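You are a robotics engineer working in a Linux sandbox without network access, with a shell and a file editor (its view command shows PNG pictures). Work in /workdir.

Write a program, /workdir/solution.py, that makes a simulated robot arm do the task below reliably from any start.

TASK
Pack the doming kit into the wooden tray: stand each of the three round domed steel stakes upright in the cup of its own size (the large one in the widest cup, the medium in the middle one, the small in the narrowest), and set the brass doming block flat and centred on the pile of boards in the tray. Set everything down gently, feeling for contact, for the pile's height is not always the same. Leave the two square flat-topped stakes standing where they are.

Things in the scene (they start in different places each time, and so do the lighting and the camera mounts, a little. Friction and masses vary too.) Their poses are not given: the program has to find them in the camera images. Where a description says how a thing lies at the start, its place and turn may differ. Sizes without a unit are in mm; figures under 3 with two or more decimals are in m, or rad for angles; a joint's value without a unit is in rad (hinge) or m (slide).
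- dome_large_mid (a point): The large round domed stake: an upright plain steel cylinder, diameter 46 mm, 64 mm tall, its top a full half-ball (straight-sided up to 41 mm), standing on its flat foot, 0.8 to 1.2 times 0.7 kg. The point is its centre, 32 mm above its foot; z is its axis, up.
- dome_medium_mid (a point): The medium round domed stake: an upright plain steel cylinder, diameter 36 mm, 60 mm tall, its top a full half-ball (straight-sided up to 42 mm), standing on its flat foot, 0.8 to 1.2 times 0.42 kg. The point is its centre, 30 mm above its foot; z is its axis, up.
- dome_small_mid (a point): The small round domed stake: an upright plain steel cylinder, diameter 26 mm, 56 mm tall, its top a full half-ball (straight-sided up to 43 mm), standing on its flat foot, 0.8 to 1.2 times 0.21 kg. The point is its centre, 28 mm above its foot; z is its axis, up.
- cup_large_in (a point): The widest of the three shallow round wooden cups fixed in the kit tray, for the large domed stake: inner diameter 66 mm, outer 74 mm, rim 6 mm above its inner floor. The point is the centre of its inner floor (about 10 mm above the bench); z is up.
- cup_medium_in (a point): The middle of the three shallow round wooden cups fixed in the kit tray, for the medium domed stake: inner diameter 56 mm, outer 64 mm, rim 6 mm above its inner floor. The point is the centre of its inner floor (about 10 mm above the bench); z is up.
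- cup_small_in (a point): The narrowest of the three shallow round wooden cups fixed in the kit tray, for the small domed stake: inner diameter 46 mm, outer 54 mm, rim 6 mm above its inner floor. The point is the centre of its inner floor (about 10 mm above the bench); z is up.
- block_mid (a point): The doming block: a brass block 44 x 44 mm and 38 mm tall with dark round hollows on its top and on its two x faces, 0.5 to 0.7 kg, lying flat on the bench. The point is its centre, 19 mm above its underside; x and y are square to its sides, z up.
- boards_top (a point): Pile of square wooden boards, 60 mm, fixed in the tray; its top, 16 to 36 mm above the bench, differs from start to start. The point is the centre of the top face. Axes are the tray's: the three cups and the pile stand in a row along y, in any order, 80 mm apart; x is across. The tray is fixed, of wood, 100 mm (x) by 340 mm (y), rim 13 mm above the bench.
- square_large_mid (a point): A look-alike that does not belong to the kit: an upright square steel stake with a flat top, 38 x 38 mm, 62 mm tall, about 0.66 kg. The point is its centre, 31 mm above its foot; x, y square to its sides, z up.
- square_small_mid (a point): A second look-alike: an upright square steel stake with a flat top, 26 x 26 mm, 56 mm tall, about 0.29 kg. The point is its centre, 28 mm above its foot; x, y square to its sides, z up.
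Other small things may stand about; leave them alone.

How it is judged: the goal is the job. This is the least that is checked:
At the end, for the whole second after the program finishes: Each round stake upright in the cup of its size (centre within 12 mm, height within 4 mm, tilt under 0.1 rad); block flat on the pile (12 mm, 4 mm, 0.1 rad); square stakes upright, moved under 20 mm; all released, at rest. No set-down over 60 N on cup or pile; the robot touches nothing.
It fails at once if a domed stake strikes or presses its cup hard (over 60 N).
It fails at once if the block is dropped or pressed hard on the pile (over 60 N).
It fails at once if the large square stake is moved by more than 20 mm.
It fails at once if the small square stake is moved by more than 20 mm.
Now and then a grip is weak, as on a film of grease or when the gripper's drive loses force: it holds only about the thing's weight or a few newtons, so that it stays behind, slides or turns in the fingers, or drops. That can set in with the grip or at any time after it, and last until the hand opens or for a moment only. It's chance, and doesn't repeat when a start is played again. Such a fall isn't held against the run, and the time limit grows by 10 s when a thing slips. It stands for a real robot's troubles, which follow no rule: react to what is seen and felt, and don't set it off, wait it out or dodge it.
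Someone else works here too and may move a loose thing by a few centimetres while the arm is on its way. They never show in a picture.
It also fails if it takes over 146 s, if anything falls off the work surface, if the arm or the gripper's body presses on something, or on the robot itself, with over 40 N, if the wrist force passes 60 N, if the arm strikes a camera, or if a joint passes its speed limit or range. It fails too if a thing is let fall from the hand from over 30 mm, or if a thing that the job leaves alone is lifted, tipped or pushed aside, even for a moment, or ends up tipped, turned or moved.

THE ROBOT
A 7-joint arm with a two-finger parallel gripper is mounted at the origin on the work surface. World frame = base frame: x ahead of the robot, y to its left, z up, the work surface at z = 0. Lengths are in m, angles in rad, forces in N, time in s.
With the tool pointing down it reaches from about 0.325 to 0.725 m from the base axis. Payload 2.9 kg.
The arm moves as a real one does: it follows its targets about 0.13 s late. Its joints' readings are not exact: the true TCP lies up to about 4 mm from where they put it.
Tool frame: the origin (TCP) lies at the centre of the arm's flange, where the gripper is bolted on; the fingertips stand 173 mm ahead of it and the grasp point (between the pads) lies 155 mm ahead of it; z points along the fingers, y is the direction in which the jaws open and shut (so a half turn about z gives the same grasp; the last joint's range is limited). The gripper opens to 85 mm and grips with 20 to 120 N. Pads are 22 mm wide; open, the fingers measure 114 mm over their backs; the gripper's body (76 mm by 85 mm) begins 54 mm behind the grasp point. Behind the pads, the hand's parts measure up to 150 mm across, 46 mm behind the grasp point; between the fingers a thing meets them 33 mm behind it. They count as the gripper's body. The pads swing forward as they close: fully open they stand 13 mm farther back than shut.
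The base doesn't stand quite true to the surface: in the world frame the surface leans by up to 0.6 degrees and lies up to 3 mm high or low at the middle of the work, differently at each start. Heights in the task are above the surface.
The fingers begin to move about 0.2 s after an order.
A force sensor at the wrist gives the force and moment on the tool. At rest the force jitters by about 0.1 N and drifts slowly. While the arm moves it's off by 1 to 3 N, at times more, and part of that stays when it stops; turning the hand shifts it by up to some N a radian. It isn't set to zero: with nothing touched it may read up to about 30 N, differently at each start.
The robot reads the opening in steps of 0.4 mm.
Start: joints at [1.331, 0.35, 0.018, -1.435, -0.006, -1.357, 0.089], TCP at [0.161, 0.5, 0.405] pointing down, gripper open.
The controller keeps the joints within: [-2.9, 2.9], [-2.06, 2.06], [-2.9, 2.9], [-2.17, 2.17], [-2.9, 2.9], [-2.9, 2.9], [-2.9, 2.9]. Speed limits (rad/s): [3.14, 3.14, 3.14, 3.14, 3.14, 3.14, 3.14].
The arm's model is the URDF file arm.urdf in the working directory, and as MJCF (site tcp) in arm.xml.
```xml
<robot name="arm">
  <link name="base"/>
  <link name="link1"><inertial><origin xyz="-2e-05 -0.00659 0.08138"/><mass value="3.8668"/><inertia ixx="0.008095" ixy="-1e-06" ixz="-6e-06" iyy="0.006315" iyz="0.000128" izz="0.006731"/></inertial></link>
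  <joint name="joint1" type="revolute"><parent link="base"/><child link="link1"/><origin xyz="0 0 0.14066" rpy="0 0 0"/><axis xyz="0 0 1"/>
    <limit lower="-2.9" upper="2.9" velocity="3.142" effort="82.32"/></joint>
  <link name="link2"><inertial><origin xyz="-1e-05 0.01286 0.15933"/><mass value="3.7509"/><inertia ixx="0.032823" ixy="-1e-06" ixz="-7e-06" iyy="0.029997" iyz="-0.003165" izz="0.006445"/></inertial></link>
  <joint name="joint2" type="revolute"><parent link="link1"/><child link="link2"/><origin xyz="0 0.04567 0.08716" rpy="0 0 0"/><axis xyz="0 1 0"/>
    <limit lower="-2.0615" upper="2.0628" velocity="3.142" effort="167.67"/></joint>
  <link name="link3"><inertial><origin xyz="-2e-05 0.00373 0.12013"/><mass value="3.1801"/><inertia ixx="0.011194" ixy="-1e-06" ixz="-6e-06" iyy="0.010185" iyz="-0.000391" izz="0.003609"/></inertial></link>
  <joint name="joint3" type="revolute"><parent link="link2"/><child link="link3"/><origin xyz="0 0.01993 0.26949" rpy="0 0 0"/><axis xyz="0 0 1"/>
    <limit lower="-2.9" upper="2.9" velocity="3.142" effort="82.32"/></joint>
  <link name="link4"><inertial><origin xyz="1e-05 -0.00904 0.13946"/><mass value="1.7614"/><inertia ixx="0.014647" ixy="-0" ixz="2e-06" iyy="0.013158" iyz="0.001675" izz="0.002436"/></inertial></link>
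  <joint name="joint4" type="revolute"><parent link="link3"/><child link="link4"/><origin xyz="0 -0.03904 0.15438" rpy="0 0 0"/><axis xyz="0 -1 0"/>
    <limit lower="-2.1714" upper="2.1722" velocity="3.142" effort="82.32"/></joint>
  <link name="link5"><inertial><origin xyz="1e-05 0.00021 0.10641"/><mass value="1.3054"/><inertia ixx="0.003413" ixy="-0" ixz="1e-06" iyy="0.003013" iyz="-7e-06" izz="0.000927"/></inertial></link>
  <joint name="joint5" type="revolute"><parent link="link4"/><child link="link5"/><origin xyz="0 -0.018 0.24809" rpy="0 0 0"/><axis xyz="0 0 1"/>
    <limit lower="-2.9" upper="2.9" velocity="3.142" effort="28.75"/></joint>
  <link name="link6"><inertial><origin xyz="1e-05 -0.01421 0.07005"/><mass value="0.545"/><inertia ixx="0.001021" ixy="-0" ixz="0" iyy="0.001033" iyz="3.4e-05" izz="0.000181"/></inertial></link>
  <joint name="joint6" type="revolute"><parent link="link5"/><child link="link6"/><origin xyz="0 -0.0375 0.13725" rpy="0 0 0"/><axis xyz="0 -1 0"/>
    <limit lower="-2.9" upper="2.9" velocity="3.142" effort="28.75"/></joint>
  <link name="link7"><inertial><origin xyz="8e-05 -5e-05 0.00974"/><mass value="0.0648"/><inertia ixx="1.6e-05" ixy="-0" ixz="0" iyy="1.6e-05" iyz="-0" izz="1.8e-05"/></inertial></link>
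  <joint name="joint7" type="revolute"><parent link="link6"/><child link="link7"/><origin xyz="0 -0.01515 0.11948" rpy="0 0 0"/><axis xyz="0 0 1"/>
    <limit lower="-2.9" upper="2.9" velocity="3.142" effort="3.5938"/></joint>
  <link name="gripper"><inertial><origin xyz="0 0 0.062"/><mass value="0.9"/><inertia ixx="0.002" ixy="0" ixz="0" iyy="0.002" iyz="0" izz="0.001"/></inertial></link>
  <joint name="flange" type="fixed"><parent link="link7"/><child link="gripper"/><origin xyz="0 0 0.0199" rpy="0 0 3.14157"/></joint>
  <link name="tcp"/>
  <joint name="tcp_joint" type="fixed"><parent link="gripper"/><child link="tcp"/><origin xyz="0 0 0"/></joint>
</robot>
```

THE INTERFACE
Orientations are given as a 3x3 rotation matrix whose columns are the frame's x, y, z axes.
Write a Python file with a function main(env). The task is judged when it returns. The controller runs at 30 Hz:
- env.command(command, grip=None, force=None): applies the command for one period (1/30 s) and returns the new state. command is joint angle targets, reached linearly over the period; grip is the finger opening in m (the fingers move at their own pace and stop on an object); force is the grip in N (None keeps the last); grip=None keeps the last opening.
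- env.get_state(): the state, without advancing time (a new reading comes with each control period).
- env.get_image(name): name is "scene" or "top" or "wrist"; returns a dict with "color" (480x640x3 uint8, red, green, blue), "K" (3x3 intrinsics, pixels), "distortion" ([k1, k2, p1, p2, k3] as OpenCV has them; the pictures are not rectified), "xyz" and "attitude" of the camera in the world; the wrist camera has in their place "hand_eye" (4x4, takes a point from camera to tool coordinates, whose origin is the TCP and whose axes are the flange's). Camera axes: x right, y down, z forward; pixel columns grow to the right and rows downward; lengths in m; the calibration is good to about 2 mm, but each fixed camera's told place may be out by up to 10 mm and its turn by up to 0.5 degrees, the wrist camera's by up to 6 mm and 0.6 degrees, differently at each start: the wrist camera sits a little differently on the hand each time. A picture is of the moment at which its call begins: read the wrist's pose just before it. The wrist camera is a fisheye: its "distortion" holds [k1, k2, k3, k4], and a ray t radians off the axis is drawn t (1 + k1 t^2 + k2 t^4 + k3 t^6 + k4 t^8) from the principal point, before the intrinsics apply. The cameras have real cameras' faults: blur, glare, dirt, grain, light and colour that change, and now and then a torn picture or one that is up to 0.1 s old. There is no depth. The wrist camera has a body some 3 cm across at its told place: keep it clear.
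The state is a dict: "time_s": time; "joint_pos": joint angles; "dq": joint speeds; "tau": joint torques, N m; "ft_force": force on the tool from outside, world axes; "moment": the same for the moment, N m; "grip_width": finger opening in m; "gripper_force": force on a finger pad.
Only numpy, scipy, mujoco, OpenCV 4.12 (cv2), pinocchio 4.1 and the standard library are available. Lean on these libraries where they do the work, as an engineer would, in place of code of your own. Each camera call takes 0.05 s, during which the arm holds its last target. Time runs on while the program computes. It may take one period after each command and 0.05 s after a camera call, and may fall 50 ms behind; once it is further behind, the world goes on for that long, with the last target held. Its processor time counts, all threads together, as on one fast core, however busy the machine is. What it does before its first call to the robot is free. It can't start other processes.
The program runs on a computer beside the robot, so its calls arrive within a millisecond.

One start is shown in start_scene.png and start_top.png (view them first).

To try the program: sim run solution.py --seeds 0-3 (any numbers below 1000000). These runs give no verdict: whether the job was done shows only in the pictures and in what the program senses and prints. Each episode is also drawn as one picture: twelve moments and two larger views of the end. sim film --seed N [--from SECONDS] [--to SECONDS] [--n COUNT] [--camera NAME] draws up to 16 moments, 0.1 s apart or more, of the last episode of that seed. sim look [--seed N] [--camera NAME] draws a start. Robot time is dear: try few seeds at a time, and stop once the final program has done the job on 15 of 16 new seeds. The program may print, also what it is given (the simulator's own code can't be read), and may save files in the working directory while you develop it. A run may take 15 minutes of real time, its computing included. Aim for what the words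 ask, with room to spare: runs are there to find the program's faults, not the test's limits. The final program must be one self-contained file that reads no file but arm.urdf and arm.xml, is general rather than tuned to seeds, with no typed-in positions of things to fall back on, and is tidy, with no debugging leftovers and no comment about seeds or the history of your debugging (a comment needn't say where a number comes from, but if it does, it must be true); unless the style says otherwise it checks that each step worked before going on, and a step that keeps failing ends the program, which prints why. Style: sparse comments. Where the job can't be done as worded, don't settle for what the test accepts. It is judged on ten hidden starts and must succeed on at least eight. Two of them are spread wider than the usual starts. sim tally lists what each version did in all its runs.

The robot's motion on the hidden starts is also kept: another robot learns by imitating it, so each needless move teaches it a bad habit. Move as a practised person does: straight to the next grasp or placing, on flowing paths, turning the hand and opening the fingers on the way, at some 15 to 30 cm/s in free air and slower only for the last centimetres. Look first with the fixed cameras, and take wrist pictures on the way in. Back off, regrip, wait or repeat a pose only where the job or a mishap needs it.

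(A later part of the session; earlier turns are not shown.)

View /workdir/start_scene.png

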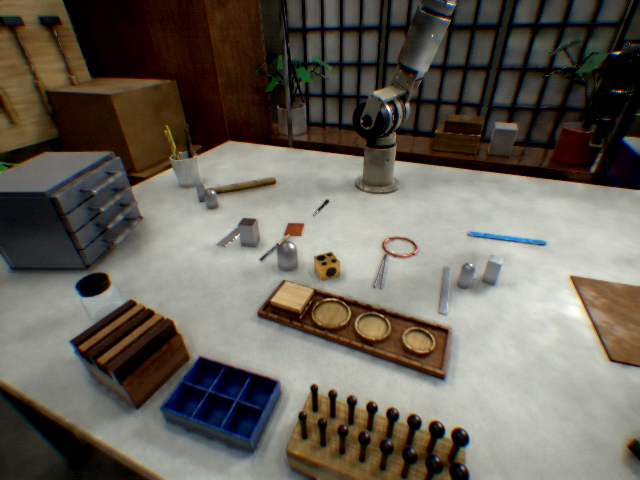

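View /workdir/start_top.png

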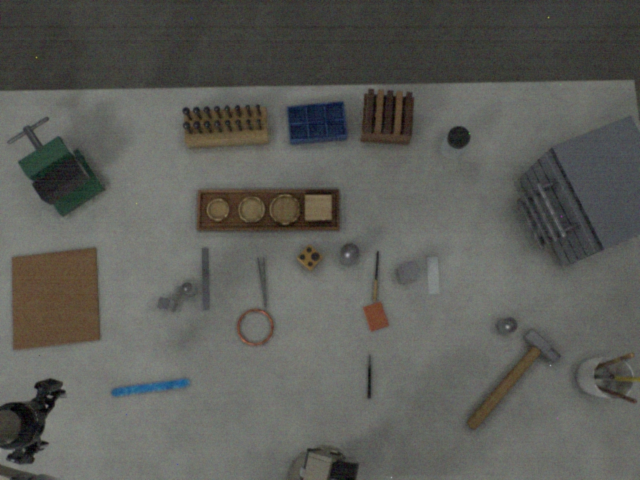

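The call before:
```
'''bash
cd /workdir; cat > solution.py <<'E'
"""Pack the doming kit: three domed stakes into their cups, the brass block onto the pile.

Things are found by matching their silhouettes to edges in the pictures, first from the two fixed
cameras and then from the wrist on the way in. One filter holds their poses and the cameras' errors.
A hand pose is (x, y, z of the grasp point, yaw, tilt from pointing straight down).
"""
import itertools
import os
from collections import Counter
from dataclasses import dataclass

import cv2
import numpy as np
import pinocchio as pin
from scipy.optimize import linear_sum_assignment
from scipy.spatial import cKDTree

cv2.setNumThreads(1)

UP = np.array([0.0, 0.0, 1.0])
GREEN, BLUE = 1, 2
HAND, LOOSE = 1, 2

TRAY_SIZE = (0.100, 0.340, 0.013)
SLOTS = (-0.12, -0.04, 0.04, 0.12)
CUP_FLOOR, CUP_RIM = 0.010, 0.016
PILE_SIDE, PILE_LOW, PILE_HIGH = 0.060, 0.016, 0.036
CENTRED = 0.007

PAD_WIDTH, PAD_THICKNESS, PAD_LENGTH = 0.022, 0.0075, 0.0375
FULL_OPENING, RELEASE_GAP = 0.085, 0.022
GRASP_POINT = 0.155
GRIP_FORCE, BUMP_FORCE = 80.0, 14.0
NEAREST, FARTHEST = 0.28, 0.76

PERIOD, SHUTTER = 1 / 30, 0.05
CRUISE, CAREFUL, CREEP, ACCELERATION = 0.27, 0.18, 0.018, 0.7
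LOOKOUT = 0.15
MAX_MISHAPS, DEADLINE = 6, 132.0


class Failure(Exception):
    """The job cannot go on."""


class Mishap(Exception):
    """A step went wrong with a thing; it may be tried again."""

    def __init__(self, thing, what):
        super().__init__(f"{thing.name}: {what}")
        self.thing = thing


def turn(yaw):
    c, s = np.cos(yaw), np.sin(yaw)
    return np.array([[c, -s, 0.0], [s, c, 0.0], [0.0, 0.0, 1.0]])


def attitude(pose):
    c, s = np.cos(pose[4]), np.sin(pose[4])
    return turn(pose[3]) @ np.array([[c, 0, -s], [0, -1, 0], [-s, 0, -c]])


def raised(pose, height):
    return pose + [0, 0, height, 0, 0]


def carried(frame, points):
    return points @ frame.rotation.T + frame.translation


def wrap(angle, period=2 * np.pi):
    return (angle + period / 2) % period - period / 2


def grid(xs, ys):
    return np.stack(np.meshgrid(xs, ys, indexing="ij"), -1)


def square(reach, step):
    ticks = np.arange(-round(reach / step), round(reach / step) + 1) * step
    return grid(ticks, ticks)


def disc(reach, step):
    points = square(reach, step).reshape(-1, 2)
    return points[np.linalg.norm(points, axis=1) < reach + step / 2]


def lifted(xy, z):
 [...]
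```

            layers[:, wanted] = np.maximum(scores, floor)
            total += [weight * (layer + morph(layer, cv2.MORPH_DILATE, 3)) / 2 for layer in layers]
        return total.max(0) * wanted, yaws[total.argmax(0)]

    def under(self, view, image, cells, height):
        return sample(image, self.aim(view).project(np.float32(lifted(cells, self.bench(cells) + height))))

    def find_things(self, top, scene):
        cells = grid(np.arange(0.15, FARTHEST, 0.003), np.arange(-0.62, 0.62, 0.003))
        reach = np.linalg.norm(cells, axis=-1)
        shade = cv2.blur(scene.shade(), (5, 5))
        shade = np.array([self.under(scene, shade, cells, z) for z in (0.008, 0.025, 0.055)])
        free = (reach > NEAREST) & (reach < FARTHEST) & ~self.over_tray(cells)
        free &= (shade[:2].min(0) > 0.04) & (shade.max(0) > 0.12)
        free &= self.under(top, morph(cv2.blur(top.shade(), (5, 5)), cv2.MORPH_DILATE, 15), cells, 0.03) > 0.15
        warmth = self.under(top, cv2.blur(top.warmth(), (7, 7)), cells, 0.035)
        glint = self.under(top, top.glint(), cells, 0.05).clip(0, 0.4)
        for group in (self.kit, self.squares):
            maps = []
            for thing in group:
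                if thing is self.block:
                    likely, bonus = warmth > 0.06, 0.5 * glint + 0.5 * warmth.clip(0, 0.2)
                elif thing.domed:
                    likely, bonus = (warmth < 0.1) & (glint > 0.1), 0.5 * glint
                else:
                    likely, bonus = warmth < 0.1, 0.8 * shade.min(0).clip(0, 0.15)
                score, yaw = self.score_map((top, scene), thing, cells, free & likely)
                maps.append((score + bonus * (free & likely), yaw))
            anything = np.max([score for score, _ in maps], 0)
            spots = []
            for _ in range(len(group) + 4):
                near = np.linalg.norm(cells - cells.reshape(-1, 2)[anything.argmax()], axis=-1)
                spots.append([np.argmax(np.where(near < 0.015, score, -1)) for score, _ in maps])
                anything[near < 0.04] = -1
            fits = np.array([[score.flat[k] for k, (score, _) in zip(spot, maps)] for spot in spots]).T
            for a, b in zip(*linear_sum_assignment(fits, maximize=True)):
                if group is self.kit and fits[a, b] < 0.38:
                    return False
                xy = cells.reshape(-1, 2)[spots[b][a]]
                self.relocate(group[a], np.r_[xy, 0, maps[a][1].flat[spots[b][a]]])
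                free &= np.linalg.norm(cells - xy, axis=-1) > 0.045
            for view in (top, scene):
                self.fit(view, lambda: [self.part(thing) for thing in group], (3, 2, 2))
        return True

    def find_clutter(self, top, scene):
        """Clutter stands up where both cameras see something other than bench; litter is anything seen from above."""
        cells = grid(np.arange(0.1, 0.9, 0.007), np.arange(-0.7, 0.7, 0.007))
        heights = np.arange(0.004, 0.13, 0.01)
        solid = True
        for view in (top, scene):
            warmth = view.warmth()
            stuff = np.uint8((view.shade() > 0.25) | (np.abs(warmth) > 0.13))
            marks = stuff | (np.linalg.norm(view.edges(GREEN)[0], axis=-1) > 0.4)
            bulky = morph(marks, cv2.MORPH_CLOSE, 13) & (np.abs(cv2.blur(warmth, (9, 9)) + 0.04) < 0.16)
            stuff = morph(stuff, cv2.MORPH_CLOSE, 3) | morph(cv2.medianBlur(bulky, 9), cv2.MORPH_OPEN, 35)
            if view is top:
                for cloud in [self.body(thing) for thing in self.things] + [self.tray_parts()[0].cloud]:
                    self.aim(view).paint(stuff, cloud, 0, 2)
                    view.paint(marks, cloud, 0, 2)
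                self.litter = cKDTree(cells[self.under(view, cv2.medianBlur(marks, 3), cells, 0) > 0])
            solid &= np.array([self.under(view, stuff, cells, z) for z in heights]) > 0
        tall = cv2.medianBlur(np.uint8(np.cumprod(solid, 0).sum(0)), 3)
        spots = cells[tall > 1]
        self.clutter = lifted(spots, self.bench(spots) + heights[tall[tall > 1] - 1])

    def calibrate_wrist(self, view):
        """The pads stand at known places on the hand, so they show how the camera sits on it."""
        tip = fingertip(view.opening)

        def near_tip(points):
            x, _, z = carried(view.tool.inverse(), points).T
            return z > tip - np.where(x < 0, 0.018, 0.007)

        pad = box(PAD_WIDTH, PAD_THICKNESS, tip - PAD_LENGTH, tip) + [0, (view.opening + PAD_THICKNESS) / 2, 0]
        pads = [Part(carried(view.tool, pad * [1, side, 1]), count=70, keep=near_tip) for side in (-1, 1)]
        shifts = np.vstack([lifted(disc(0.010, 0.001), z) for z in np.arange(-3, 4) * 0.002])
        scores = np.array([self.aim(view).match(pad, shifts) for pad in pads])
        best = scores.sum(0).argmax()
        guess = self.camera_guess(view, shifts[best])
        return scores[:, best].min() > 0.2 and self.fit(view, lambda: pads, (3, 3, 2, 2), guess, 0.3)

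    def mask(self, view, held=None):
        self.aim(view)
        for thing in self.things:
            if thing is not held:
                view.paint(view.hidden, self.body(thing), LOOSE, 3)
        for cloud in hand_clouds(view.opening) if view.tool else ():
            view.paint(view.hidden, carried(view.tool, cloud), HAND, 3)
        return view

    def search(self, view, thing, reach):
        """The best match for the thing within reach of where it is thought to be: score and change of pose."""
        pose = self.pose(thing)
        shifts = disc(reach, 0.003)
        for other in self.things:
            if other is not thing:
                apart = np.linalg.norm(pose[:2] + shifts - self.xy(other), axis=1)
                shifts = shifts[(apart > 0.025) | (np.linalg.norm(shifts, axis=1) < 0.004)]
        turns = [0.0] if reach < 0.02 or (thing.domed and not thing.lying) else np.arange(-2, 4) * np.pi / 12
        scores = np.array([view.match(self.part(thing, pose + [0, 0, 0, extra], count=32), shifts, view.coarse)
                           for extra in turns])
        k, n = np.unravel_index(scores.argmax(), scores.shape)
        return scores[k, n], np.r_[shifts[n], 0, turns[k]]

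    def in_view(self, view, thing):
        return view.visible(view.trace(self.part(thing))[1]).mean() > 0.6

    def track(self, view, thing, least=0.3):
        """Update the thing from a wrist picture; returns whether it was seen, and whether it had moved."""
        self.loosen(thing.index, 0.001)
        score, change = self.search(view, thing, 0.009)
        far_score, far_change = self.search(view, thing, 0.06) if score < 0.45 else (0, None)
        if far_score < max(score + 0.08, least + 0.05):
            guess = thing.index, change
            return score > least - 0.05 and self.fit(view, lambda: [self.part(thing)], guess=guess, least=least), False
        # An old picture shows things displaced against the camera's motion: such a move must be seen twice.
        ray = self.foot(thing) - view.eye
        drift = view.R @ view.twist[:3] + np.cross(view.R @ view.twist[3:], ray)
        drift = (drift - ray * drift[2] / ray[2])[:2]
        pose = self.pose(thing) + far_change
        earlier, self.suspect[thing] = self.suspect.get(thing, np.inf), pose[:2]
        if np.linalg.norm(far_change[:2] - np.linspace(0, 0.12, 13)[:, None] * drift, axis=1).min() < 0.006:
            if np.linalg.norm(pose[:2] - earlier) > 0.005:
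                return False, False
        self.relocate(thing, pose)
        return self.fit(view, lambda: [self.part(thing)], least=least), True

    def track_tray(self, view):
        shifts = disc(0.008, 0.002)
        score = sum(view.match(part, shifts) for part in self.tray_parts())
        self.loosen(self.TRAY, 0.0007)
        return self.fit(view, self.tray_parts, guess=(self.TRAY, shifts[score.argmax()]), least=0.3)

    def confirm(self, view, thing):
        """Whether the picture shows the thing standing centred in its place."""
        self.loosen(thing.index, 0.003)
        score, change = self.search(view, thing, 0.009)
        seen = score > 0.2 and self.fit(view, lambda: [self.part(thing)] + self.tray_parts(),
                                        guess=(thing.index, change), least=0.25)
        return seen and self.is_seated(thing)

    def best_spot(self, views, thing, cells, wanted):
        """The likeliest pose of a thing that has got away: score, pose and whether it is lying."""
        for other in self.things:
            if other is not thing:
                wanted = wanted & (np.linalg.norm(cells - self.xy(other), axis=-1) > (other.width + thing.width) / 2 - 0.004)
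        found = []
        for lying in (False, True)[:1 + thing.domed]:
            score, yaw = self.score_map([self.aim(view) for view in views], thing, cells, wanted, lying, 0.15)
            xy = cells.reshape(-1, 2)[score.argmax()]
            found.append((score.max(), np.r_[xy, self.support(xy, lying), yaw.flat[score.argmax()]], lying))
        return max(found, key=lambda spot: spot[0])

    def find_near(self, wrist, fixed, thing, centre):
        for reach, least in ((0.05, 0.42), (0.15, 0.33)):
            cells = centre + square(reach, 0.003)
            score, pose, lying = self.best_spot([wrist] + fixed, thing, cells, np.ones(cells.shape[:2], bool))
            if score > least:
                thing.lying = lying
                self.relocate(thing, pose, (0.01, 0.01, 0.005 if pose[2] else 0.0015, 0.3))
                if self.in_view(wrist, thing) and self.fit(wrist, lambda: [self.part(thing)], (6, 4, 3, 2), least=0.35):
                    self.fit(fixed[1], lambda: [self.part(thing)], (2,), least=0.3)
                    return True
        return False

    def find_anywhere(self, top, scene, thing, tried):
        cells = grid(np.arange(0.1, FARTHEST, 0.004), np.arange(-0.62, 0.62, 0.004))
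        reach = np.linalg.norm(cells, axis=-1)
        wanted = (reach > NEAREST) & (reach < FARTHEST)
        wanted &= self.over_tray(cells) | (self.under(scene, cv2.blur(scene.shade(), (5, 5)), cells, 0.013) > 0.12)
        for xy in tried:
            wanted &= np.linalg.norm(cells - xy, axis=-1) > 0.03
        return self.best_spot((top, scene), thing, cells, wanted)[1][:2]

    def shows_hollows(self, view):
        """Whether the block's upper face has a hollow in each quarter, as only its top has."""
        grey = cv2.GaussianBlur(np.float32(view.color[..., 0]), (0, 0), 0.8)
        quarters = box(0.021, 0.021, self.block.height, 0)[::2]
        cross = np.vstack([np.zeros(3), 0.013 * np.eye(3)[:2], -0.013 * np.eye(3)[:2]]) + self.block.height * UP
        hollows, brass = (sample(grey, view.project(self.place(points, self.pose(self.block)))[None])
                          for points in (quarters, cross))
        return np.sort(hollows[0])[2] < 0.85 * np.median(brass)

    def obstacles(self, without=None):
        """Points on the upper parts of the known things and of the tray."""
        pile = border(PILE_SIDE, PILE_SIDE, self.x[self.PILE]) + [0, self.slot[self.block], 0]
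        points = [self.place(np.vstack([border(*TRAY_SIZE), pile]), self.tray)]
        for thing in self.things:
            if thing is not without and thing.domed:
                points.append(self.body(thing)[::5])
            elif thing is not without:
                rims = np.vstack([border(thing.width, thing.width, z * thing.height) for z in (0.5, 1)])
                points.append(self.place(rims, self.pose(thing)))
        return np.vstack(points)

    def halos(self, without):
        """Points round the things that someone may yet move."""
        rings = [ring(thing.width / 2 + 0.025, thing.height - 0.008, 18) + self.foot(thing)
                 for thing in self.kit if thing is not without and not thing.packed]
        return np.vstack(rings + [np.zeros((0, 3))])

    def free_spots(self, thing, near, room):
        """The nearest spots of bare bench with the given room round the thing, or else the roomiest."""
        spots = near + disc(0.24, 0.015)
        reach = np.linalg.norm(spots, axis=1)
        spots = spots[(reach > 0.42) & (reach < 0.68) & (spots[:, 0] > 0.25) & ~self.over_tray(spots, 0.04)]
        tall = np.vstack([self.obstacles(thing), self.clutter[self.clutter[:, 2] > 0.04]])
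        lack = np.maximum(thing.width / 2 + room - cKDTree(tall[:, :2]).query(spots)[0], 0)
        lack += np.maximum(thing.width / 2 + 0.008 - self.litter.query(spots)[0], 0)
        return spots[np.argsort(20 * lack + np.linalg.norm(spots - near, axis=1))]


def arch(start, end, count, rising=True):
    """A curve that leaves straight up and arrives straight down, turning the hand on the way."""
    u = np.linspace(0, 1, count)[:, None]
    poses = start + u * u * (3 - 2 * u) * (end - start)
    across = np.linalg.norm(end[:2] - start[:2])
    handle = min(0.02 + 0.16 * across, 0.5 * across, 0.07)
    if rising:
        first = start[:3] + (handle + 0.6 * max(end[2] - start[2], 0)) * UP
    else:
        first = start[:3] + (end - start)[:3] * [0.35, 0.35, 0.2]
    second = end[:3] + (handle + 0.6 * max(start[2] - end[2], 0)) * UP
    poses[:, :3] = (1 - u) ** 3 * start[:3] + 3 * u * (1 - u) * ((1 - u) * first + u * second) + u ** 3 * end[:3]
    # Swing round the base where the straight way would pass too near it.
    radial = poses[:, :2] / np.linalg.norm(poses[:, :2], axis=1, keepdims=True)
    lack = min(0.39, np.hypot(*start[:2]), np.hypot(*end[:2])) - np.linalg.norm(poses[:, :2], axis=1).min()
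    poses[:, :2] += radial * max(lack, 0) * 1.2 * np.sin(np.pi * u) ** 2
    return poses


class Path:
    """Poses by arc length, with the highest speed at each that still allows braking for what follows."""

    METRIC = np.array([1, 1, 1, 0.18, 0.25])

    def __init__(self, poses, last_speed=CRUISE, end_speed=0.0):
        poses = np.array(poses)
        along = np.r_[0, np.cumsum(np.linalg.norm(np.diff(poses, axis=0) * self.METRIC, axis=1) + 1e-7)]
        self.length = along[-1]
        self.s = np.linspace(0, self.length, int(self.length / 0.003) + 3)
        self.poses = np.array([np.interp(self.s, along, column) for column in poses.T]).T
        ds = self.s[1]
        bend = np.linalg.norm(np.diff(self.poses[:, :3], 2, axis=0), axis=1) / ds ** 2
        cruise = CAREFUL if np.abs(poses[:, 4]).max() > 0.1 else CRUISE
        self.limit = np.minimum(cruise, np.sqrt(1.0 / (np.r_[0, bend, 0] + 1e-3)))
        self.limit = np.minimum(self.limit, np.where(self.s > self.length - 0.02, last_speed, cruise))
        self.limit[-1] = end_speed
        for k in range(len(self.s) - 2, -1, -1):
            self.limit[k] = min(self.limit[k], np.sqrt(self.limit[k + 1] ** 2 + 2 * ACCELERATION * ds))

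    def at(self, s):
        return np.array([np.interp(s, self.s, column) for column in self.poses.T])

    def speed(self, s):
        return np.sqrt(np.interp(s, self.s, self.limit ** 2))


class Arm:
    def __init__(self, env):
        self.model = pin.buildModelFromUrdf(os.path.join(os.path.dirname(os.path.abspath(__file__)), "arm.urdf"))
        self.data = self.model.createData()
        self.tcp = self.model.getFrameId("tcp")
        self.env = env
        self.state = env.get_state()
        self.q = np.array(self.state["joint_pos"])
        self.pose = np.r_[0, 0, 0, self.q[0] - self.q[6], 0]
        self.pose = self.actual()
        self.velocity = np.zeros(5)
        self.grip = FULL_OPENING

    @property
    def time(self):
        return self.state["time_s"]

    @property
    def opening(self):
        return self.state["grip_width"]

    @property
    def force(self):
        return np.array(self.state["ft_force"])

    @property
    def grips_firmly(self):
        return self.state["gripper_force"] > 0.4 * GRIP_FORCE

    def tool(self, q=None):
        pin.framesForwardKinematics(self.model, self.data, np.array(self.state["joint_pos"] if q is None else q))
        return self.data.oMf[self.tcp].copy()

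    def actual(self):
        tool = self.tool()
        R = tool.rotation
        yaw = self.pose[3] + wrap(np.arctan2(R[0, 1], -R[1, 1]) - self.pose[3])
        return np.r_[tool.translation + GRASP_POINT * R[:, 2], yaw, np.arctan2(-R[2, 0], -R[2, 2])]

    def solve(self, pose, q):
        """Joint angles for the pose and the error left; the spare freedom keeps the elbow up."""
        R = attitude(pose)
        limit = self.model.upperPositionLimit - 0.04
        for _ in range(3):
            tool = self.tool(q)
            error = np.r_[pose[:3] - GRASP_POINT * R[:, 2] - tool.translation, pin.log3(R @ tool.rotation.T)]
            J = pin.computeFrameJacobian(self.model, self.data, q, self.tcp, pin.LOCAL_WORLD_ALIGNED)
            inverse = J.T @ np.linalg.inv(J @ J.T + 1e-5 * np.eye(6))
            ease = -0.05 * q * [0, 0, 1, 0, 0, 0, 0]
            q = np.clip(q + (inverse @ (error - J @ ease) + ease).clip(-0.3, 0.3), -limit, limit)
        return q, np.linalg.norm(error)

    def can_reach(self, pose):
        """Whether the arm can go to a tilted pose and stand upright again without flipping its wrist."""
        upright = np.r_[pose[:2], LOOKOUT, pose[3], 0]
        poses = Path(np.vstack([arch(raised(self.pose, 0.03), raised(pose, 0.04), 30), pose, upright])).poses[::2]
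        q = self.q
        for pose in poses:
            last, (q, error) = q, self.solve(pose, q)
            if error > 0.002 or q[5] > -0.12 or np.abs(q - last).max() > 0.006 * 2.4 / CAREFUL:
                return False
        return True

    def step(self, pose=None, dt=PERIOD):
        self.velocity = np.zeros(5) if pose is None else (pose - self.pose) / dt
        if pose is not None:
            self.pose = pose
            change = self.solve(pose, self.q)[0] - self.q
            self.q = self.q + change / max(1.0, np.abs(change).max() / (2.7 * PERIOD))
        self.state = self.env.command(self.q, grip=self.grip, force=GRIP_FORCE)

    def brake(self):
        velocity = self.velocity
        for share in np.linspace(1, 0, int(np.linalg.norm(velocity * Path.METRIC) / (2.0 * PERIOD)) + 2)[1:]:
            self.step(self.pose + share * velocity * PERIOD)

    def settle(self, ticks=6):
        for _ in range(ticks):
            self.step()

    def look(self, name):
        if name == "wrist":
            state = self.env.get_state()
            picture = self.env.get_image(name)
            q = np.array(state["joint_pos"])
            J = pin.computeFrameJacobian(self.model, self.data, q, self.tcp, pin.LOCAL)
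            twist = pin.SE3(np.array(picture["hand_eye"])).actInv(pin.Motion(J @ state["dq"]))
            view = View(name, picture, self.tool(q), twist.vector, state["grip_width"])
        else:
            view = View(name, self.env.get_image(name))
        self.state = self.env.get_state()
        return view

    def follow(self, path, goal=None, watch=None, look=None, hold=None):
        """Run along the path, bending it towards goal() as that changes. Returns the length left after a bump.

        With the length still to go, watch(left) may end the move by returning True, and look(left) names
        what to do with a wrist picture. hold(lag) is a length short of the end that is not yet to be passed.
        """
        s = speed = 0.0
        offset, drift = np.zeros(5), np.zeros(5)
        owed, pictured = 0.0, -1.0
        began, calm = self.time, self.force
        while True:
            left = path.length - s
            wanted = goal() - path.poses[-1] if goal else np.zeros(5)
            lag = np.linalg.norm((wanted - offset) * Path.METRIC)
            if left <= 0 and lag < 0.001:
                return None
            use = look(left) if look and self.time - pictured > 0.22 else None
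            # The target stands still during a picture: run half of that time ahead, and catch up after.
            dt = PERIOD + owed + (SHUTTER / 2 if use else 0)
            owed = SHUTTER / 2 if use else 0
            allowed = max(path.speed(s + speed * dt), 0.012)
            short = hold(lag) if hold else 0
            if short:
                allowed = min(allowed, np.sqrt(2 * ACCELERATION * max(left - short - speed * dt, 0)))
            speed = np.clip(allowed, speed - 2.5 * ACCELERATION * dt, speed + ACCELERATION * dt)
            s = min(s + speed * dt, path.length)
            push = 64 * (wanted - offset) - 16 * drift
            drift += push / max(1.0, np.linalg.norm(push * Path.METRIC)) * dt
            offset += drift * dt
            self.step(path.at(s) + offset, dt)
            settling = self.time - began < 0.35
            if not settling and np.linalg.norm(self.force - calm) > BUMP_FORCE:
                stop = self.actual()
                self.step(stop)
                self.step()
                return np.linalg.norm((path.poses[-1] + offset - stop)[:3])
            calm += (self.force - calm) * (0.5 if settling else 0.1)
            if watch and watch(path.length - s):
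                self.brake()
                return None
            if use:
                pictured = self.time
                use(self.look("wrist"))


@dataclass
class Hold:
    """How a thing sits in the hand: its hull and the point to be set down, in the tool frame."""
    thing: Thing
    cloud: np.ndarray
    foot: np.ndarray
    tilt: float
    opening: float
    origin: np.ndarray
    offset: float = None
    slide: float = 0.0
    weak: bool = False

    def shift(self):
        return np.array([self.offset or 0.0, 0.0, self.slide])

    def pose_over(self, spot, yaw):
        pose = np.r_[0, 0, 0, yaw, self.tilt]
        pose[:3] = spot - attitude(pose) @ (self.foot + self.shift() - GRASP_POINT * UP)
        return pose

    def inspect(self, view):
        """The first picture shows how far off centre the thing is held, the later ones whether it slides."""
        part = Part(carried(view.tool, self.cloud), channel=self.thing.channel, polarity=0, count=64)
        if self.offset is None:
            shifts = np.arange(-0.009, 0.0091, 0.0005)[:, None] * [1, 0, 0]
            score = view.match(part, shifts @ view.tool.rotation.T)
            self.offset = shifts[score.argmax(), 0] if score.max() > 0.25 else 0.0
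        else:
            slides = np.arange(-0.003, 0.032, 0.001)
            score = view.match(part, lifted(np.tile([self.offset, 0], (len(slides), 1)), slides) @ view.tool.rotation.T)
            if score.max() > max(0.25, score[np.abs(slides - self.slide) < 0.0035].max() + 0.1):
                self.slide, self.weak = slides[score.argmax()], True
        view.paint(view.hidden, carried(view.tool, self.cloud + self.shift()), HAND, 6)


class Packer:
    def __init__(self, env):
        self.arm, self.world = Arm(env), None
        self.home = self.arm.pose
        self.clear_height = 0.0
        self.unchecked = None
        self.mishaps = Counter()

    def glance(self):
        return self.world.mask(self.arm.look("wrist"))

    def survey(self):
        def still(name):
            view, second = self.arm.look(name), self.arm.look(name)
            view.color = cv2.addWeighted(view.color, 0.5, second.color, 0.5, 0)
            return view

        for _ in range(4):
            self.world = world = World()
            top, scene = still("top"), still("scene")
            if world.find_tray(top, scene) and world.find_things(top, scene):
                break
        else:
            raise Failure("the fixed cameras do not show the tray and the whole kit")
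        world.find_clutter(top, scene)
        if not any(world.calibrate_wrist(self.arm.look("wrist")) for _ in range(4)):
            raise Failure("the wrist camera does not show the finger pads")

    def crowding(self, poses, opening, without):
        """A cost that grows as the hand nears other things; the clutter map is the less certain."""
        known, guessed = (gaps(np.array(poses), hand_boxes(opening), points).min(1)
                          for points in (self.world.obstacles(without), self.world.clutter))
        return 12 * np.maximum(1 - known / 0.02, 0) ** 2 + 1.5 * np.clip(1 - guessed / 0.015, 0, 1.5) ** 2

    @staticmethod
    def yaw_choices(xy, base, step):
        yaws = wrap(base) + step * np.arange(-round(2 * np.pi / step), round(2 * np.pi / step))
        return yaws[np.abs(yaws - np.arctan2(xy[1], xy[0])) < 2.6]

    def grasp_pose(self, thing, yaw, tilt):
        world = self.world
        pose = world.pose(thing)
        if thing.lying or not thing.domed:
            yaw += wrap(pose[3] - yaw, np.pi if thing.lying else np.pi / 2)
        if not thing.lying:
            return np.r_[world.foot(thing) + thing.grasp_height * UP, yaw, 0]
        # Reach as far past the stake's axis as the bench below and the dome behind allow.
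        r = thing.width / 2
        back = fingertip(thing.width) - GRASP_POINT + (0.004 + PAD_WIDTH / 2 * abs(np.sin(tilt)) - r) / np.cos(tilt)
        point = world.place(np.array([(0.021 if tilt else 0.025) - thing.height / 2, 0, r]), pose)
        return np.r_[point - max(back, 0.009) * attitude([0, 0, 0, yaw, tilt])[:, 2], yaw, tilt]

    def seat_choices(self, thing):
        seat = self.world.seat(thing)
        yaws = self.yaw_choices(seat, self.world.tray[3], np.pi / 12 if thing.domed else np.pi / 2)
        poses = [np.r_[seat + thing.grasp_height * UP, yaw, 0] for yaw in yaws]
        return yaws, self.crowding(poses, thing.width + RELEASE_GAP, thing)

    def choose_grasp(self, thing):
        """The yaw and tilt that keep the hand clear with the least turning, and what they cost."""
        if thing.lying:
            return self.choose_lying_grasp(thing)
        now, pose = self.arm.pose[3], self.world.pose(thing)
        yaws = self.yaw_choices(pose, *((now, np.pi / 12) if thing.domed else (pose[3], np.pi / 2)))
        later, later_cost = self.seat_choices(thing)
        cost = self.crowding([self.grasp_pose(thing, yaw, 0) for yaw in yaws], thing.opening, thing)
        cost += 0.6 * np.abs(yaws - now) + (later_cost + 0.5 * np.abs(later - yaws[:, None])).min(1)
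        return yaws[cost.argmin()], 0.0, cost.min()

    def choose_lying_grasp(self, thing):
        """Lean over the dome, so that a quarter turn stands the stake up; failing that, take it from above."""
        pose = self.world.pose(thing)
        boxes = hand_boxes(thing.width + RELEASE_GAP)[1:]
        options = []
        for yaw, (lean, extra) in itertools.product(self.yaw_choices(pose, pose[3], np.pi),
                                                    ((0.79, 0), (0.55, 0.5), (1.0, 1.0), (0.0, 4.0))):
            tilt = lean * np.cos(yaw - pose[3])
            tilts = (tilt, tilt - np.sign(tilt) * np.pi / 2)
            if min(underside(boxes, t).min() for t in tilts) > -0.012:
                cost = self.crowding([self.grasp_pose(thing, yaw, tilt)], thing.opening, thing)[0]
                options.append((cost + extra + 0.3 * abs(yaw - self.arm.pose[3]), yaw, tilt))
        for cost, yaw, tilt in sorted(options):
            if cost < 16 and self.arm.can_reach(self.grasp_pose(thing, yaw, tilt)):
                return yaw, tilt, cost
        raise Failure(f"the {thing.name} has fallen where the hand cannot take it")

    def next_thing(self):
        def effort(thing):
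            return np.linalg.norm(self.world.xy(thing) - self.arm.pose[:2]) + 0.05 * self.choose_grasp(thing)[2]

        return min((thing for thing in self.world.kit if not thing.packed), key=effort)

    def route(self, end, rise, drop, boxes, target, held=None):
        """Up by rise, over, and down by drop, as low as leaves room to everything on the way."""
        world, start = self.world, self.arm.pose
        points = np.vstack([world.obstacles(held), world.halos(target), world.clutter[world.clutter[:, 2] > 0.03]])
        for up, down in sorted(itertools.product((0, 0.02, 0.04, 0.065), repeat=2), key=sum):
            ends = raised(start, rise + up), raised(end, drop + down)
            room = gaps(arch(*ends, 24, rise + up > 0), boxes, points)
            if (room.min(0) > np.minimum(0.02, room[[0, -1]].min(0).clip(0.006) - 0.002)).all():
                break
        return np.vstack([start, arch(*ends, 200, rise + up > 0), end])

    def rise(self):
        return max(self.clear_height - self.arm.pose[2], 0.0)

    def check_last(self, view, final=False):
        """Look at the thing just released; a second doubtful picture makes it a mishap."""
        thing, doubts = self.unchecked
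        if self.world.confirm(view, thing):
            self.unchecked = None
        elif not final and not self.world.in_view(view, thing):
            self.unchecked = None
        elif doubts:
            raise Mishap(thing, "not seated after release")
        else:
            self.unchecked = thing, 1

    def approach(self, thing):
        arm, world = self.arm, self.world
        yaw, tilt, _ = self.choose_grasp(thing)
        end = self.grasp_pose(thing, yaw, tilt)
        above = world.body(thing)[:, 2].max() + 0.018 + fingertip(thing.opening) - GRASP_POINT - end[2]
        rise, start_height = self.rise(), arm.actual()[2]
        path = Path(self.route(end, rise, above, hand_boxes(thing.opening), thing), 0.05 if thing.lying else 0.1)
        world.loosen(thing.index, 0.002)
        sure, misses, trouble = False, 0, None

        def check(view):
            nonlocal trouble
            try:
                self.check_last(world.mask(view))
            except Mishap as mishap:
                trouble = mishap

        def aim(view):
            nonlocal yaw, sure, misses, trouble
            seen, moved = world.track(world.mask(view), thing)
            sure = seen and not moved and np.linalg.norm(world.xy(thing) - arm.actual()[:2]) < 0.05
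            misses = 0 if seen else misses + 1
            for other in world.things:
                near = other is not thing and np.linalg.norm(world.xy(other) - world.xy(thing)) < 0.13
                if near and not other.packed and world.in_view(view, other):
                    moved |= world.track(view, other, 0.4)[1]
            if moved and not thing.lying:
                cost = self.crowding([self.grasp_pose(thing, yaw, tilt)], thing.opening, thing)[0]
                yaw = self.choose_grasp(thing)[0] if cost > 1.0 else yaw
            if misses > 5:
                trouble = Mishap(thing, "not where it was")

        def look(left):
            if self.unchecked and arm.actual()[2] > start_height + 0.012:
                return check
            x, _, z = carried(arm.tool().inverse(), world.foot(thing) + 0.03 * UP)
            clear_of_fingers = x - 0.078 > -0.56 * (z - 0.03) or left < above + 0.01
            return aim if left < above + 0.16 and clear_of_fingers and (left > above - 0.025 or not sure) else None

        def watch(left):
            if path.length - left > rise + 0.01:
                arm.grip = thing.opening
            return trouble is not None

        bump = arm.follow(path, lambda: self.grasp_pose(thing, yaw, tilt), watch, look,
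                          lambda lag: 0 if sure and lag < 0.005 else above)
        self.clear_height = end[2] + above
        if trouble:
            raise trouble
        if bump and bump > 0.008:
            raise Mishap(thing, "the hand touched something on its way in")

    def grasp(self, thing):
        arm, world = self.arm, self.world
        arm.grip = 0.0
        widths = [arm.opening]
        while len(widths) < 50 and (widths[0] - widths[-1] < 0.003 or widths[-3:][0] - widths[-1] > 0.0005):
            arm.step()
            widths.append(arm.opening)
        if not -0.0045 < arm.opening - thing.width < 0.002:
            raise Mishap(thing, f"the fingers closed to {arm.opening * 1000:.0f} mm")
        tilt = arm.pose[4]
        upending = thing.lying and abs(tilt) > 0.1
        foot = world.place(np.array([-thing.height / 2, 0, thing.width / 2]) * upending, world.pose(thing))
        into_hand = arm.tool().inverse()
        cloud, foot = carried(into_hand, world.body(thing)), carried(into_hand, foot)
        return Hold(thing, cloud - [0, cloud[:, 1].mean(), 0], foot * [1, 0, 1], tilt - upending * np.sign(tilt) * np.pi / 2,
                    arm.opening, world.foot(thing), weak=not arm.grips_firmly)

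    def feel_grip(self, hold):
        """Returns whether the thing has left the fingers."""
        hold.weak |= not self.arm.grips_firmly
        return self.arm.opening < hold.opening - 0.003

    def dropped(self, hold):
        self.clear_height = self.arm.pose[2]
        return Mishap(hold.thing, "slipped out of the fingers")

    def carry(self, hold, spot, yaw, rise, to_seat):
        """Bring the thing to just above spot(). Returns False if the way to its seat had to be given up."""
        arm, world, thing = self.arm, self.world, hold.thing
        start_height, given_up, pictures = arm.actual()[2], False, 0

        def goal():
            return raised(hold.pose_over(spot(), yaw), 0.014 if hold.weak or thing.lying else 0.008)

        if np.linalg.norm(goal()[:2] - arm.pose[:2]) < 0.012 and not thing.lying:
            if arm.pose[2] < goal()[2] and hold.weak:
                return True
            path = Path([arm.pose, goal()], end_speed=CREEP)
        else:
            boxes = hand_boxes(thing.width, hold.cloud + hold.shift())
            path = Path(self.route(goal(), rise, 0.018 if to_seat else 0.006, boxes, thing, thing), end_speed=CREEP)

        def inspect(view):
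            nonlocal pictures
            pictures += 1
            hold.inspect(world.mask(view, thing))

        def aim(view):
            inspect(view)
            world.track_tray(view)

        def look(left):
            if thing.lying or left < 0.008:
                return None
            if hold.offset is None or (pictures < 2 and arm.actual()[2] > start_height + 0.008) or hold.weak:
                return aim if to_seat and pictures > 1 else inspect
            return aim if to_seat and left < 0.16 else None

        def watch(left):
            nonlocal given_up
            gone = self.feel_grip(hold)
            given_up = to_seat and hold.weak and left > 0.09
            return gone or given_up

        bump = arm.follow(path, goal, watch, look)
        if self.feel_grip(hold):
            raise self.dropped(hold)
        if bump:
            arm.follow(Path([arm.pose, raised(arm.pose, 0.003 if bump < 0.03 else 0.03)]))
            return bump < 0.03
        return not given_up

    def set_down(self, hold, spot, yaw):
        """Creep down until the load comes off the wrist, and let go."""
        arm, world, thing = self.arm, self.world, hold.thing
        lowest = hold.pose_over(spot, yaw)[2] - hold.slide - (0.004 if hold.weak else 0.02)
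        forces = [arm.force[2]]
        while forces[-1] - np.median(forces) < 7 * thing.mass + 3 and arm.pose[2] > lowest:
            arm.step(raised(arm.pose, -CREEP * PERIOD))
            forces.append(arm.force[2])
            if self.feel_grip(hold):
                raise self.dropped(hold)
        arm.step(raised(arm.pose, arm.actual()[2] - arm.pose[2]))
        tool = arm.tool()
        foot = carried(tool, hold.foot + hold.shift())
        heading = arm.pose[3]
        thing.lying = thing.lying and abs(hold.tilt) < 0.1
        if thing.lying:
            heading += np.pi * (hold.cloud[-1, 0] < hold.foot[0])
        world.relocate(thing, np.r_[foot[:2], spot[2] - world.bench(spot[:2]), heading], (0.003, 0.003, 0.001, 0.1))
        self.clear_height = world.body(thing)[:, 2].max() + 0.026
        self.open_fingers(thing)

    def open_fingers(self, thing):
        arm = self.arm
        arm.grip = thing.width + RELEASE_GAP
        began = arm.time
        while arm.opening < thing.width + 0.008:
            arm.step()
            if arm.time - began > 2.5:
                raise Failure("the fingers do not open")

    def put_aside(self, hold):
        """Set the thing on the bench: back where it stood if it has barely left, else on a free spot."""
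        arm, world, thing = self.arm, self.world, hold.thing
        yaw, rise = arm.pose[3], 0.0
        if thing.lying:
            spot, yaw = self.choose_standing_place(hold)
            rise = 0.03
        elif np.linalg.norm(arm.pose[:2] - hold.origin[:2]) < 0.01:
            spot = hold.origin
        else:
            xy = world.free_spots(thing, arm.pose[:2], 0.04)[0]
            spot = lifted(xy, world.bench(xy))
            yaws = self.yaw_choices(xy, yaw, np.pi / 12)
            cost = self.crowding([hold.pose_over(spot, y) for y in yaws], thing.width + RELEASE_GAP, thing)
            yaw = yaws[np.argmin(cost + np.abs(yaws - yaw))]
        if not any(self.carry(hold, lambda: spot, yaw, rise, False) for _ in range(2)):
            raise Failure(f"the way is blocked with the {thing.name} in the hand")
        self.set_down(hold, spot, yaw)

    def choose_standing_place(self, hold):
        """A spot and yaw for a stake that was lying; if it is to lie again, then across the arm's reach."""
        arm, world, thing = self.arm, self.world, hold.thing
        options = []
        for xy in world.free_spots(thing, arm.pose[:2], 0.06)[:40:4]:
            spot = lifted(xy, world.bench(xy))
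            bearing = np.arctan2(xy[1], xy[0])
            yaws = self.yaw_choices(xy, bearing + np.pi / 2, np.pi / 8 if abs(hold.tilt) > 0.1 else np.pi)
            cost = self.crowding([hold.pose_over(spot, yaw) for yaw in yaws], thing.width + RELEASE_GAP, thing)
            cost += 0.5 * np.abs(yaws - arm.pose[3]) + 0.02 * len(options) / len(yaws)
            options += [(c, spot, yaw) for c, yaw in zip(cost, yaws)]
        for cost, spot, yaw in sorted(options, key=lambda option: option[0])[:60]:
            if cost < 12 and arm.can_reach(hold.pose_over(spot, yaw)):
                return spot, yaw
        raise Failure(f"no place to stand the {thing.name} up")

    def pack(self, thing):
        """One go at the thing: from wherever it is to its seat, or to its feet if it is lying."""
        arm, world = self.arm, self.world
        self.approach(thing)
        while True:
            hold = self.grasp(thing)
            if hold.weak:
                self.open_fingers(thing)
            elif thing.lying:
                return self.put_aside(hold)
            else:
                yaws, cost = self.seat_choices(thing)
                yaw = yaws[np.argmin(cost + 0.5 * np.abs(yaws - arm.pose[3]))]
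                world.loosen(world.TRAY, 0.002)
                if self.carry(hold, lambda: world.seat(thing), yaw, 0.032, True):
                    self.set_down(hold, world.seat(thing), yaw)
                    thing.packed, self.unchecked = True, (thing, 0)
                    return
                self.put_aside(hold)
            self.note(Mishap(thing, "the grip was weak or the way blocked; taking it again"))
            self.realign(thing)

    def realign(self, thing):
        """With the open fingers still round the thing, centre them on it for another grasp."""
        arm, world = self.arm, self.world
        arm.settle(3)
        seen, moved = world.track(self.glance(), thing)
        pose = self.grasp_pose(thing, *arm.pose[3:])
        if not seen or moved or np.linalg.norm(pose[:2] - arm.pose[:2]) > 0.009:
            raise Mishap(thing, "not between the fingers")
        if np.linalg.norm((pose - arm.pose) * Path.METRIC) > 0.002:
            arm.follow(Path([arm.pose, pose], 0.06))

    def hover(self, xy, height=LOOKOUT):
        arm = self.arm
        xy = xy * np.clip(np.hypot(*xy), 0.4, 0.7) / np.hypot(*xy)
        bearing = np.arctan2(xy[1], xy[0])
        end = np.r_[xy, max(height, self.clear_height), np.clip(arm.pose[3], bearing - 2.6, bearing + 2.6), 0]
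        rise = max(self.rise(), LOOKOUT - 0.04 - arm.pose[2])
        if arm.follow(Path(np.vstack([arm.pose, arch(raised(arm.pose, rise), end, 100, rise > 0)]))):
            raise Failure("the hand struck something while rising clear")
        arm.settle()

    def find_again(self, thing):
        """Rise, and look for the thing below; if it is not there, wherever the fixed cameras point."""
        arm, world = self.arm, self.world
        thing.packed, self.unchecked = False, None
        arm.grip = max(arm.grip, thing.width + RELEASE_GAP)
        if arm.pose[2] < LOOKOUT - 0.03 or abs(arm.pose[4]) > 0.1:
            self.hover(arm.pose[:2])
        centre, last, tried = arm.pose[:2], np.inf, []
        while len(tried) < 5 and arm.time < DEADLINE:
            wrist, fixed = self.glance(), [arm.look("top"), arm.look("scene")]
            if world.find_near(wrist, fixed, thing, centre):
                centre = world.xy(thing)
                if not thing.lying or np.linalg.norm(centre - last) < 0.003:
                    break
                last = centre
                if np.linalg.norm(centre - arm.pose[:2]) < 0.1:
                    continue
            else:
                if len(tried) == 2:
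                    self.hover(self.home[:2], self.home[2])
                    fixed = [arm.look("top"), arm.look("scene")]
                centre = world.find_anywhere(*fixed, thing, tried[2:] if len(tried) >= 2 else tried)
                tried.append(centre)
            self.hover(centre - 0.03 * attitude(arm.pose)[:2, 0])
        else:
            raise Failure(f"the {thing.name} is not to be found at rest")
        if thing is world.block and not any(world.shows_hollows(self.glance()) for _ in range(3)):
            raise Failure("the block has tumbled off its underside, and this program cannot right it")
        thing.packed = world.is_seated(thing)

    def finish(self):
        """Lift the hand clear and make sure that everything is in its place."""
        arm, world = self.arm, self.world
        if self.rise() > 0:
            arm.follow(Path([arm.pose, raised(arm.pose, self.rise() + 0.03)]))
        doubtful = list(world.kit)
        for name in ("wrist", "scene", "wrist", "scene", "top"):
            if doubtful:
                view = world.mask(arm.look(name))
                doubtful = [thing for thing in doubtful if not (world.in_view(view, thing) and world.confirm(view, thing))]
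        if doubtful:
            self.hover(world.seat(doubtful[0])[:2])
            raise Mishap(doubtful[0], "not seen in its place at the end")

    def note(self, mishap):
        print(f"{self.arm.time:.1f} s, {mishap}")
        self.mishaps[mishap.thing] += 1
        if self.mishaps[mishap.thing] > MAX_MISHAPS:
            raise Failure(f"too many mishaps with the {mishap.thing.name}")

    def run(self):
        self.survey()
        thing = None
        while self.arm.time < DEADLINE:
            try:
                if all(thing.packed for thing in self.world.kit):
                    return self.finish()
                if thing is None or thing.packed:
                    thing = self.next_thing()
                self.pack(thing)
            except Mishap as mishap:
                self.note(mishap)
                thing = mishap.thing
                self.find_again(thing)
        raise Failure("out of time")


def main(env):
    try:
        Packer(env).run()
        print("The kit is packed.")
    except Failure as reason:
        print(f"Stopped: {reason}.")
E
python - <<'E'
s=open('/workdir/solution.py').read()
s=s.replace('''    def check_last(self, view, final=False):''','''    def check_last(self, view):''').replace('''        if self.world.confirm(view, thing):
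            self.unchecked = None
        elif not final and not self.world.in_view(view, thing):
            self.unchecked = None
''','''        if not self.world.in_view(view, thing) or self.world.confirm(view, thing):
            self.unchecked = None
''')
open('/workdir/solution.py','w').write(s)
E
cat > dev/rec.py <<'E'
import pickle, zlib, sys, traceback, os, time, numpy as np
import importlib.util
spec=importlib.util.spec_from_file_location('solution','/workdir/solution.py'); S=importlib.util.module_from_spec(spec); sys.modules['solution']=S; spec.loader.exec_module(S)
np.set_printoptions(precision=1,suppress=True,linewidth=200)
CFG=eval(open('/workdir/dev/cfg.txt').read())
class Rec:
    def __init__(s,env): s.env=env; s.log=[]; s.t=0; s.open_until=-1; s.drops=list(CFG.get('drops',[])); s.held=None; s.n=0
    def command(s,q,grip=None,force=None):
        if s.held is not None and s.drops and s.n==s.drops[0][0] and s.t-s.held>s.drops[0][1]:
            s.open_until=s.t+s.drops.pop(0)[2]; s.w=s.last['grip_width']+.006; print('   TEST DROP at %.2f'%s.t)
        r=s.env.command(q,grip=s.w if s.t<s.open_until else grip,force=force); s.log.append(('c',q.copy(),grip,r)); s.t=r['time_s']; s.last=r
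        if grip==0 and s.held is None and r['gripper_force']>30: s.held=s.t; s.n+=1
        if grip: s.held=None
        return r
    def get_state(s):
        r=s.env.get_state(); s.log.append(('s',r)); s.t=r['time_s']; return r
    def get_image(s,n):
        r=s.env.get_image(n); s.log.append(('i',n,r)); return r
R=None
def spy(cls,name,fmt):
    f=getattr(cls,name)
    def g(self,*a,**k):
        r=f(self,*a,**k); m=fmt(self,r,*a)
        if m: print('  %.2f %s %s'%(R.t,name,m))
        return r
    setattr(cls,name,g)
Q=[0]; SC=[]
spy(S.World,'constraints',lambda w,r,v,p,*a:Q.append(r[2]))
spy(S.World,'search',lambda w,r,*a:SC.append(round(float(r[0]),2)))
def sc():
    x=SC[:]; SC.clear(); return x
V=CFG.get('v',1)
spy(S.World,'track',lambda w,r,v,t,*a:(lambda x:(V>1 or r[1] or (not r[0] and not a)) and f'{t.name} {bool(r[0])} {r[1]} {x} q{Q[-1]:.2f} {w.foot(t)*1000}')(sc()))
spy(S.World,'track_tray',lambda w,r,v:(V>1 or not r) and f'{r} {w.tray*1000}')
spy(S.World,'confirm',lambda w,r,v,t:f'{v.name} {t.name} {r} {sc()} q{Q[-6]:.2f} off {(w.xy(t)-w.seat(t)[:2])*1000}')
spy(S.World,'best_spot',lambda w,r,vs,t,c,*a:f'{t.name} {len(vs)} {len(c)} {r[0]:.2f} {r[1]*1000} lying {r[2]}')
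spy(S.World,'find_near',lambda w,r,a,b,t,c:f'{r} q {np.array(Q[-2:])*100} {w.pose(t)*1000}')
spy(S.World,'shows_hollows',lambda w,r,*a:str(r))
spy(S.Hold,'inspect',lambda h,r,v:(V>1 or h.weak) and f'{h.offset*1000:.1f} {h.slide*1000:.0f} {h.weak}')
spy(S.Packer,'grasp',lambda p,r,t:f'{t.name} {r.opening*1000:.1f} foot {r.foot*1000} yaw {p.arm.pose[3]:.2f} tilt {p.arm.pose[4]:.2f} crowd {p.crowding([p.arm.pose],t.opening,t)} gap {S.gaps(p.arm.pose[None],S.hand_boxes(t.opening),p.world.obstacles(t)).min()*1000:.0f}')
spy(S.Packer,'set_down',lambda p,r,h,spot,yaw:f'err {(p.arm.actual()-h.pose_over(spot,yaw))[:3]*1000} inhand {h.shift()*1000} yaw {yaw:.2f} crowd {p.crowding([p.arm.pose],h.thing.width+.022,h.thing)}')
spy(S.Arm,'follow',lambda a,r,*x:r and f'BUMP {r}')
spy(S.Packer,'choose_lying_grasp',lambda p,r,t:str(np.array(r)*100))
def main(env):
    global R
    R=r=Rec(env)
    try: S.main(r)
    except Exception: print(traceback.format_exc())
    finally:
        i=zlib.crc32(r.log[0][1]['ft_force'].tobytes())
        pickle.dump(r.log,open(f'/workdir/data/cap{i}.pkl','wb')); print('ID',i)
E
echo "{'v':2}" > dev/cfg.txt
cat > dev/fake.py <<'E'
# offline start-up check on the saved stills
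import sys,pickle,time; sys.path.insert(0,'.')
from solution import *
np.set_printoptions(precision=1,suppress=True,linewidth=200)
class Env:
    def __init__(s,i): s.d=pickle.load(open(f'data/s{i}.pkl','rb')); s.k={}
    def get_state(s): return s.d['s']
    def get_image(s,n):
        L=[m for a,m in s.d['im'] if a==n]; s.k[n]=s.k.get(n,-1)+1; return L[s.k[n]%len(L)]
if __name__=='__main__':
  for i in map(int,sys.argv[1:]):
    p=Packer(Env(i)); t=time.process_time(); p.survey(); t1=time.process_time(); th=p.next_thing(); t2=time.process_time()
    w=p.world; y,_,c=p.choose_grasp(th); p.route(p.grasp_pose(th,y,0),0,.05,hand_boxes(th.opening),th)
    print(i,'%.2f %.3f %.3f'%(t1-t,t2-t1,time.process_time()-t2),th.name,np.array([p.choose_grasp(t)[2] for t in w.kit]),np.array([p.seat_choices(t)[1].min() for t in w.kit]),'r',np.array([np.hypot(*w.xy(t))*100 for t in w.kit]),np.array([np.hypot(*w.seat(t)[:2])*100 for t in w.kit]).max().round(1), 'minsep %.0f'%(1000*min(np.linalg.norm(w.xy(a)-w.xy(b)) for a,b in itertools.combinations(w.things,2))))
E
OMP_NUM_THREADS=1 python dev/fake.py $(seq 0 19)
```

```text
0 1.28 0.019 0.007 small stake [0.1 0.1 0.5 1.6] [0.  0.  0.  0.2] r [57.  43.1 61.5 66.6] 70.0 minsep 79
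1 1.42 0.023 0.007 medium stake [0.2 0.2 0.4 0.8] [0.  0.  0.  0.2] r [58.7 48.  56.6 48.6] 69.5 minsep 102
2 1.33 0.018 0.008 medium stake [0.  0.  0.  0.3] [0.  0.  0.  0.2] r [59.7 54.9 45.5 61.7] 64.9 minsep 113
3 1.36 0.018 0.007 large stake [0.  0.  0.  1.7] [0.  0.  0.  0.2] r [66.3 52.6 54.  54.1] 70.9 minsep 101
4 1.23 0.014 0.006 large stake [0.  0.2 0.  0.6] [0.  0.  0.  0.2] r [58.9 42.7 56.5 46.8] 71.3 minsep 93
5 0.99 0.014 0.006 small stake [0.  0.8 0.  0.5] [0.  0.  0.  0.2] r [55.8 49.5 50.3 60.5] 66.8 minsep 80
6 1.10 0.014 0.006 small stake [0.  0.  0.  0.4] [0.  0.  0.  0.2] r [47.5 50.5 50.2 47.5] 66.9 minsep 69
7 1.05 0.017 0.005 medium stake [0.3 0.  0.  2.3] [0.  0.  0.  0.2] r [56.7 64.  66.1 47.2] 70.0 minsep 97
8 1.24 0.019 0.008 medium stake [0.1 0.1 0.7 0.6] [0.  0.  0.  0.2] r [48.4 51.4 53.1 53.3] 66.6 minsep 67
9 1.46 0.020 0.010 small stake [0.1 0.1 1.6 2.3] [0.  0.  0.  0.2] r [51.8 45.6 56.2 44.7] 69.4 minsep 73
10 1.45 0.022 0.009 large stake [0.7 0.  0.5 0.5] [0.  0.  0.  0.2] r [50.9 45.1 53.5 44.4] 67.4 minsep 128
11 1.46 0.015 0.004 block [0.4 0.6 0.2 0.3] [0.  0.  0.  0.2] r [46.9 53.5 50.8 57.6] 63.0 minsep 87
12 1.23 0.021 0.009 large stake [0.7 0.1 4.1 1.3] [0.5 0.  0.  0.2] r [64.  48.3 48.8 53.7] 71.7 minsep 84
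13 1.29 0.017 0.007 large stake [0.  0.  0.  0.3] [0.  0.  0.  0.2] r [46.3 54.4 42.9 54. ] 69.4 minsep 147
14 1.33 0.019 0.006 block [0.1 0.5 0.  0.5] [0.  0.  0.  0.2] r [43.6 58.1 62.3 61.3] 68.7 minsep 117
15 1.29 0.019 0.006 block [0.  0.  0.1 1.1] [0.  0.  0.  0.2] r [43.4 60.6 43.2 58.2] 70.3 minsep 79
16 1.34 0.018 0.005 block [0.  0.  0.  1.5] [0.  0.  0.  0.2] r [56.6 51.8 44.5 51.6] 68.4 minsep 91
17 1.42 0.019 0.008 medium stake [0.6 0.2 0.2 2.6] [0.  0.  0.  0.2] r [53.1 59.3 46.6 67.8] 65.9 minsep 95
18 1.30 0.021 0.005 block [0.3 0.  0.2 1.3] [0.  0.  0.  0.2] r [56.2 59.8 48.7 43.4] 71.6 minsep 92
19 1.33 0.019 0.006 block [0.3 0.  0.  0.7] [0.  0.  0.  0.2] r [59.  58.1 43.1 63.5] 70.1 minsep 106
```

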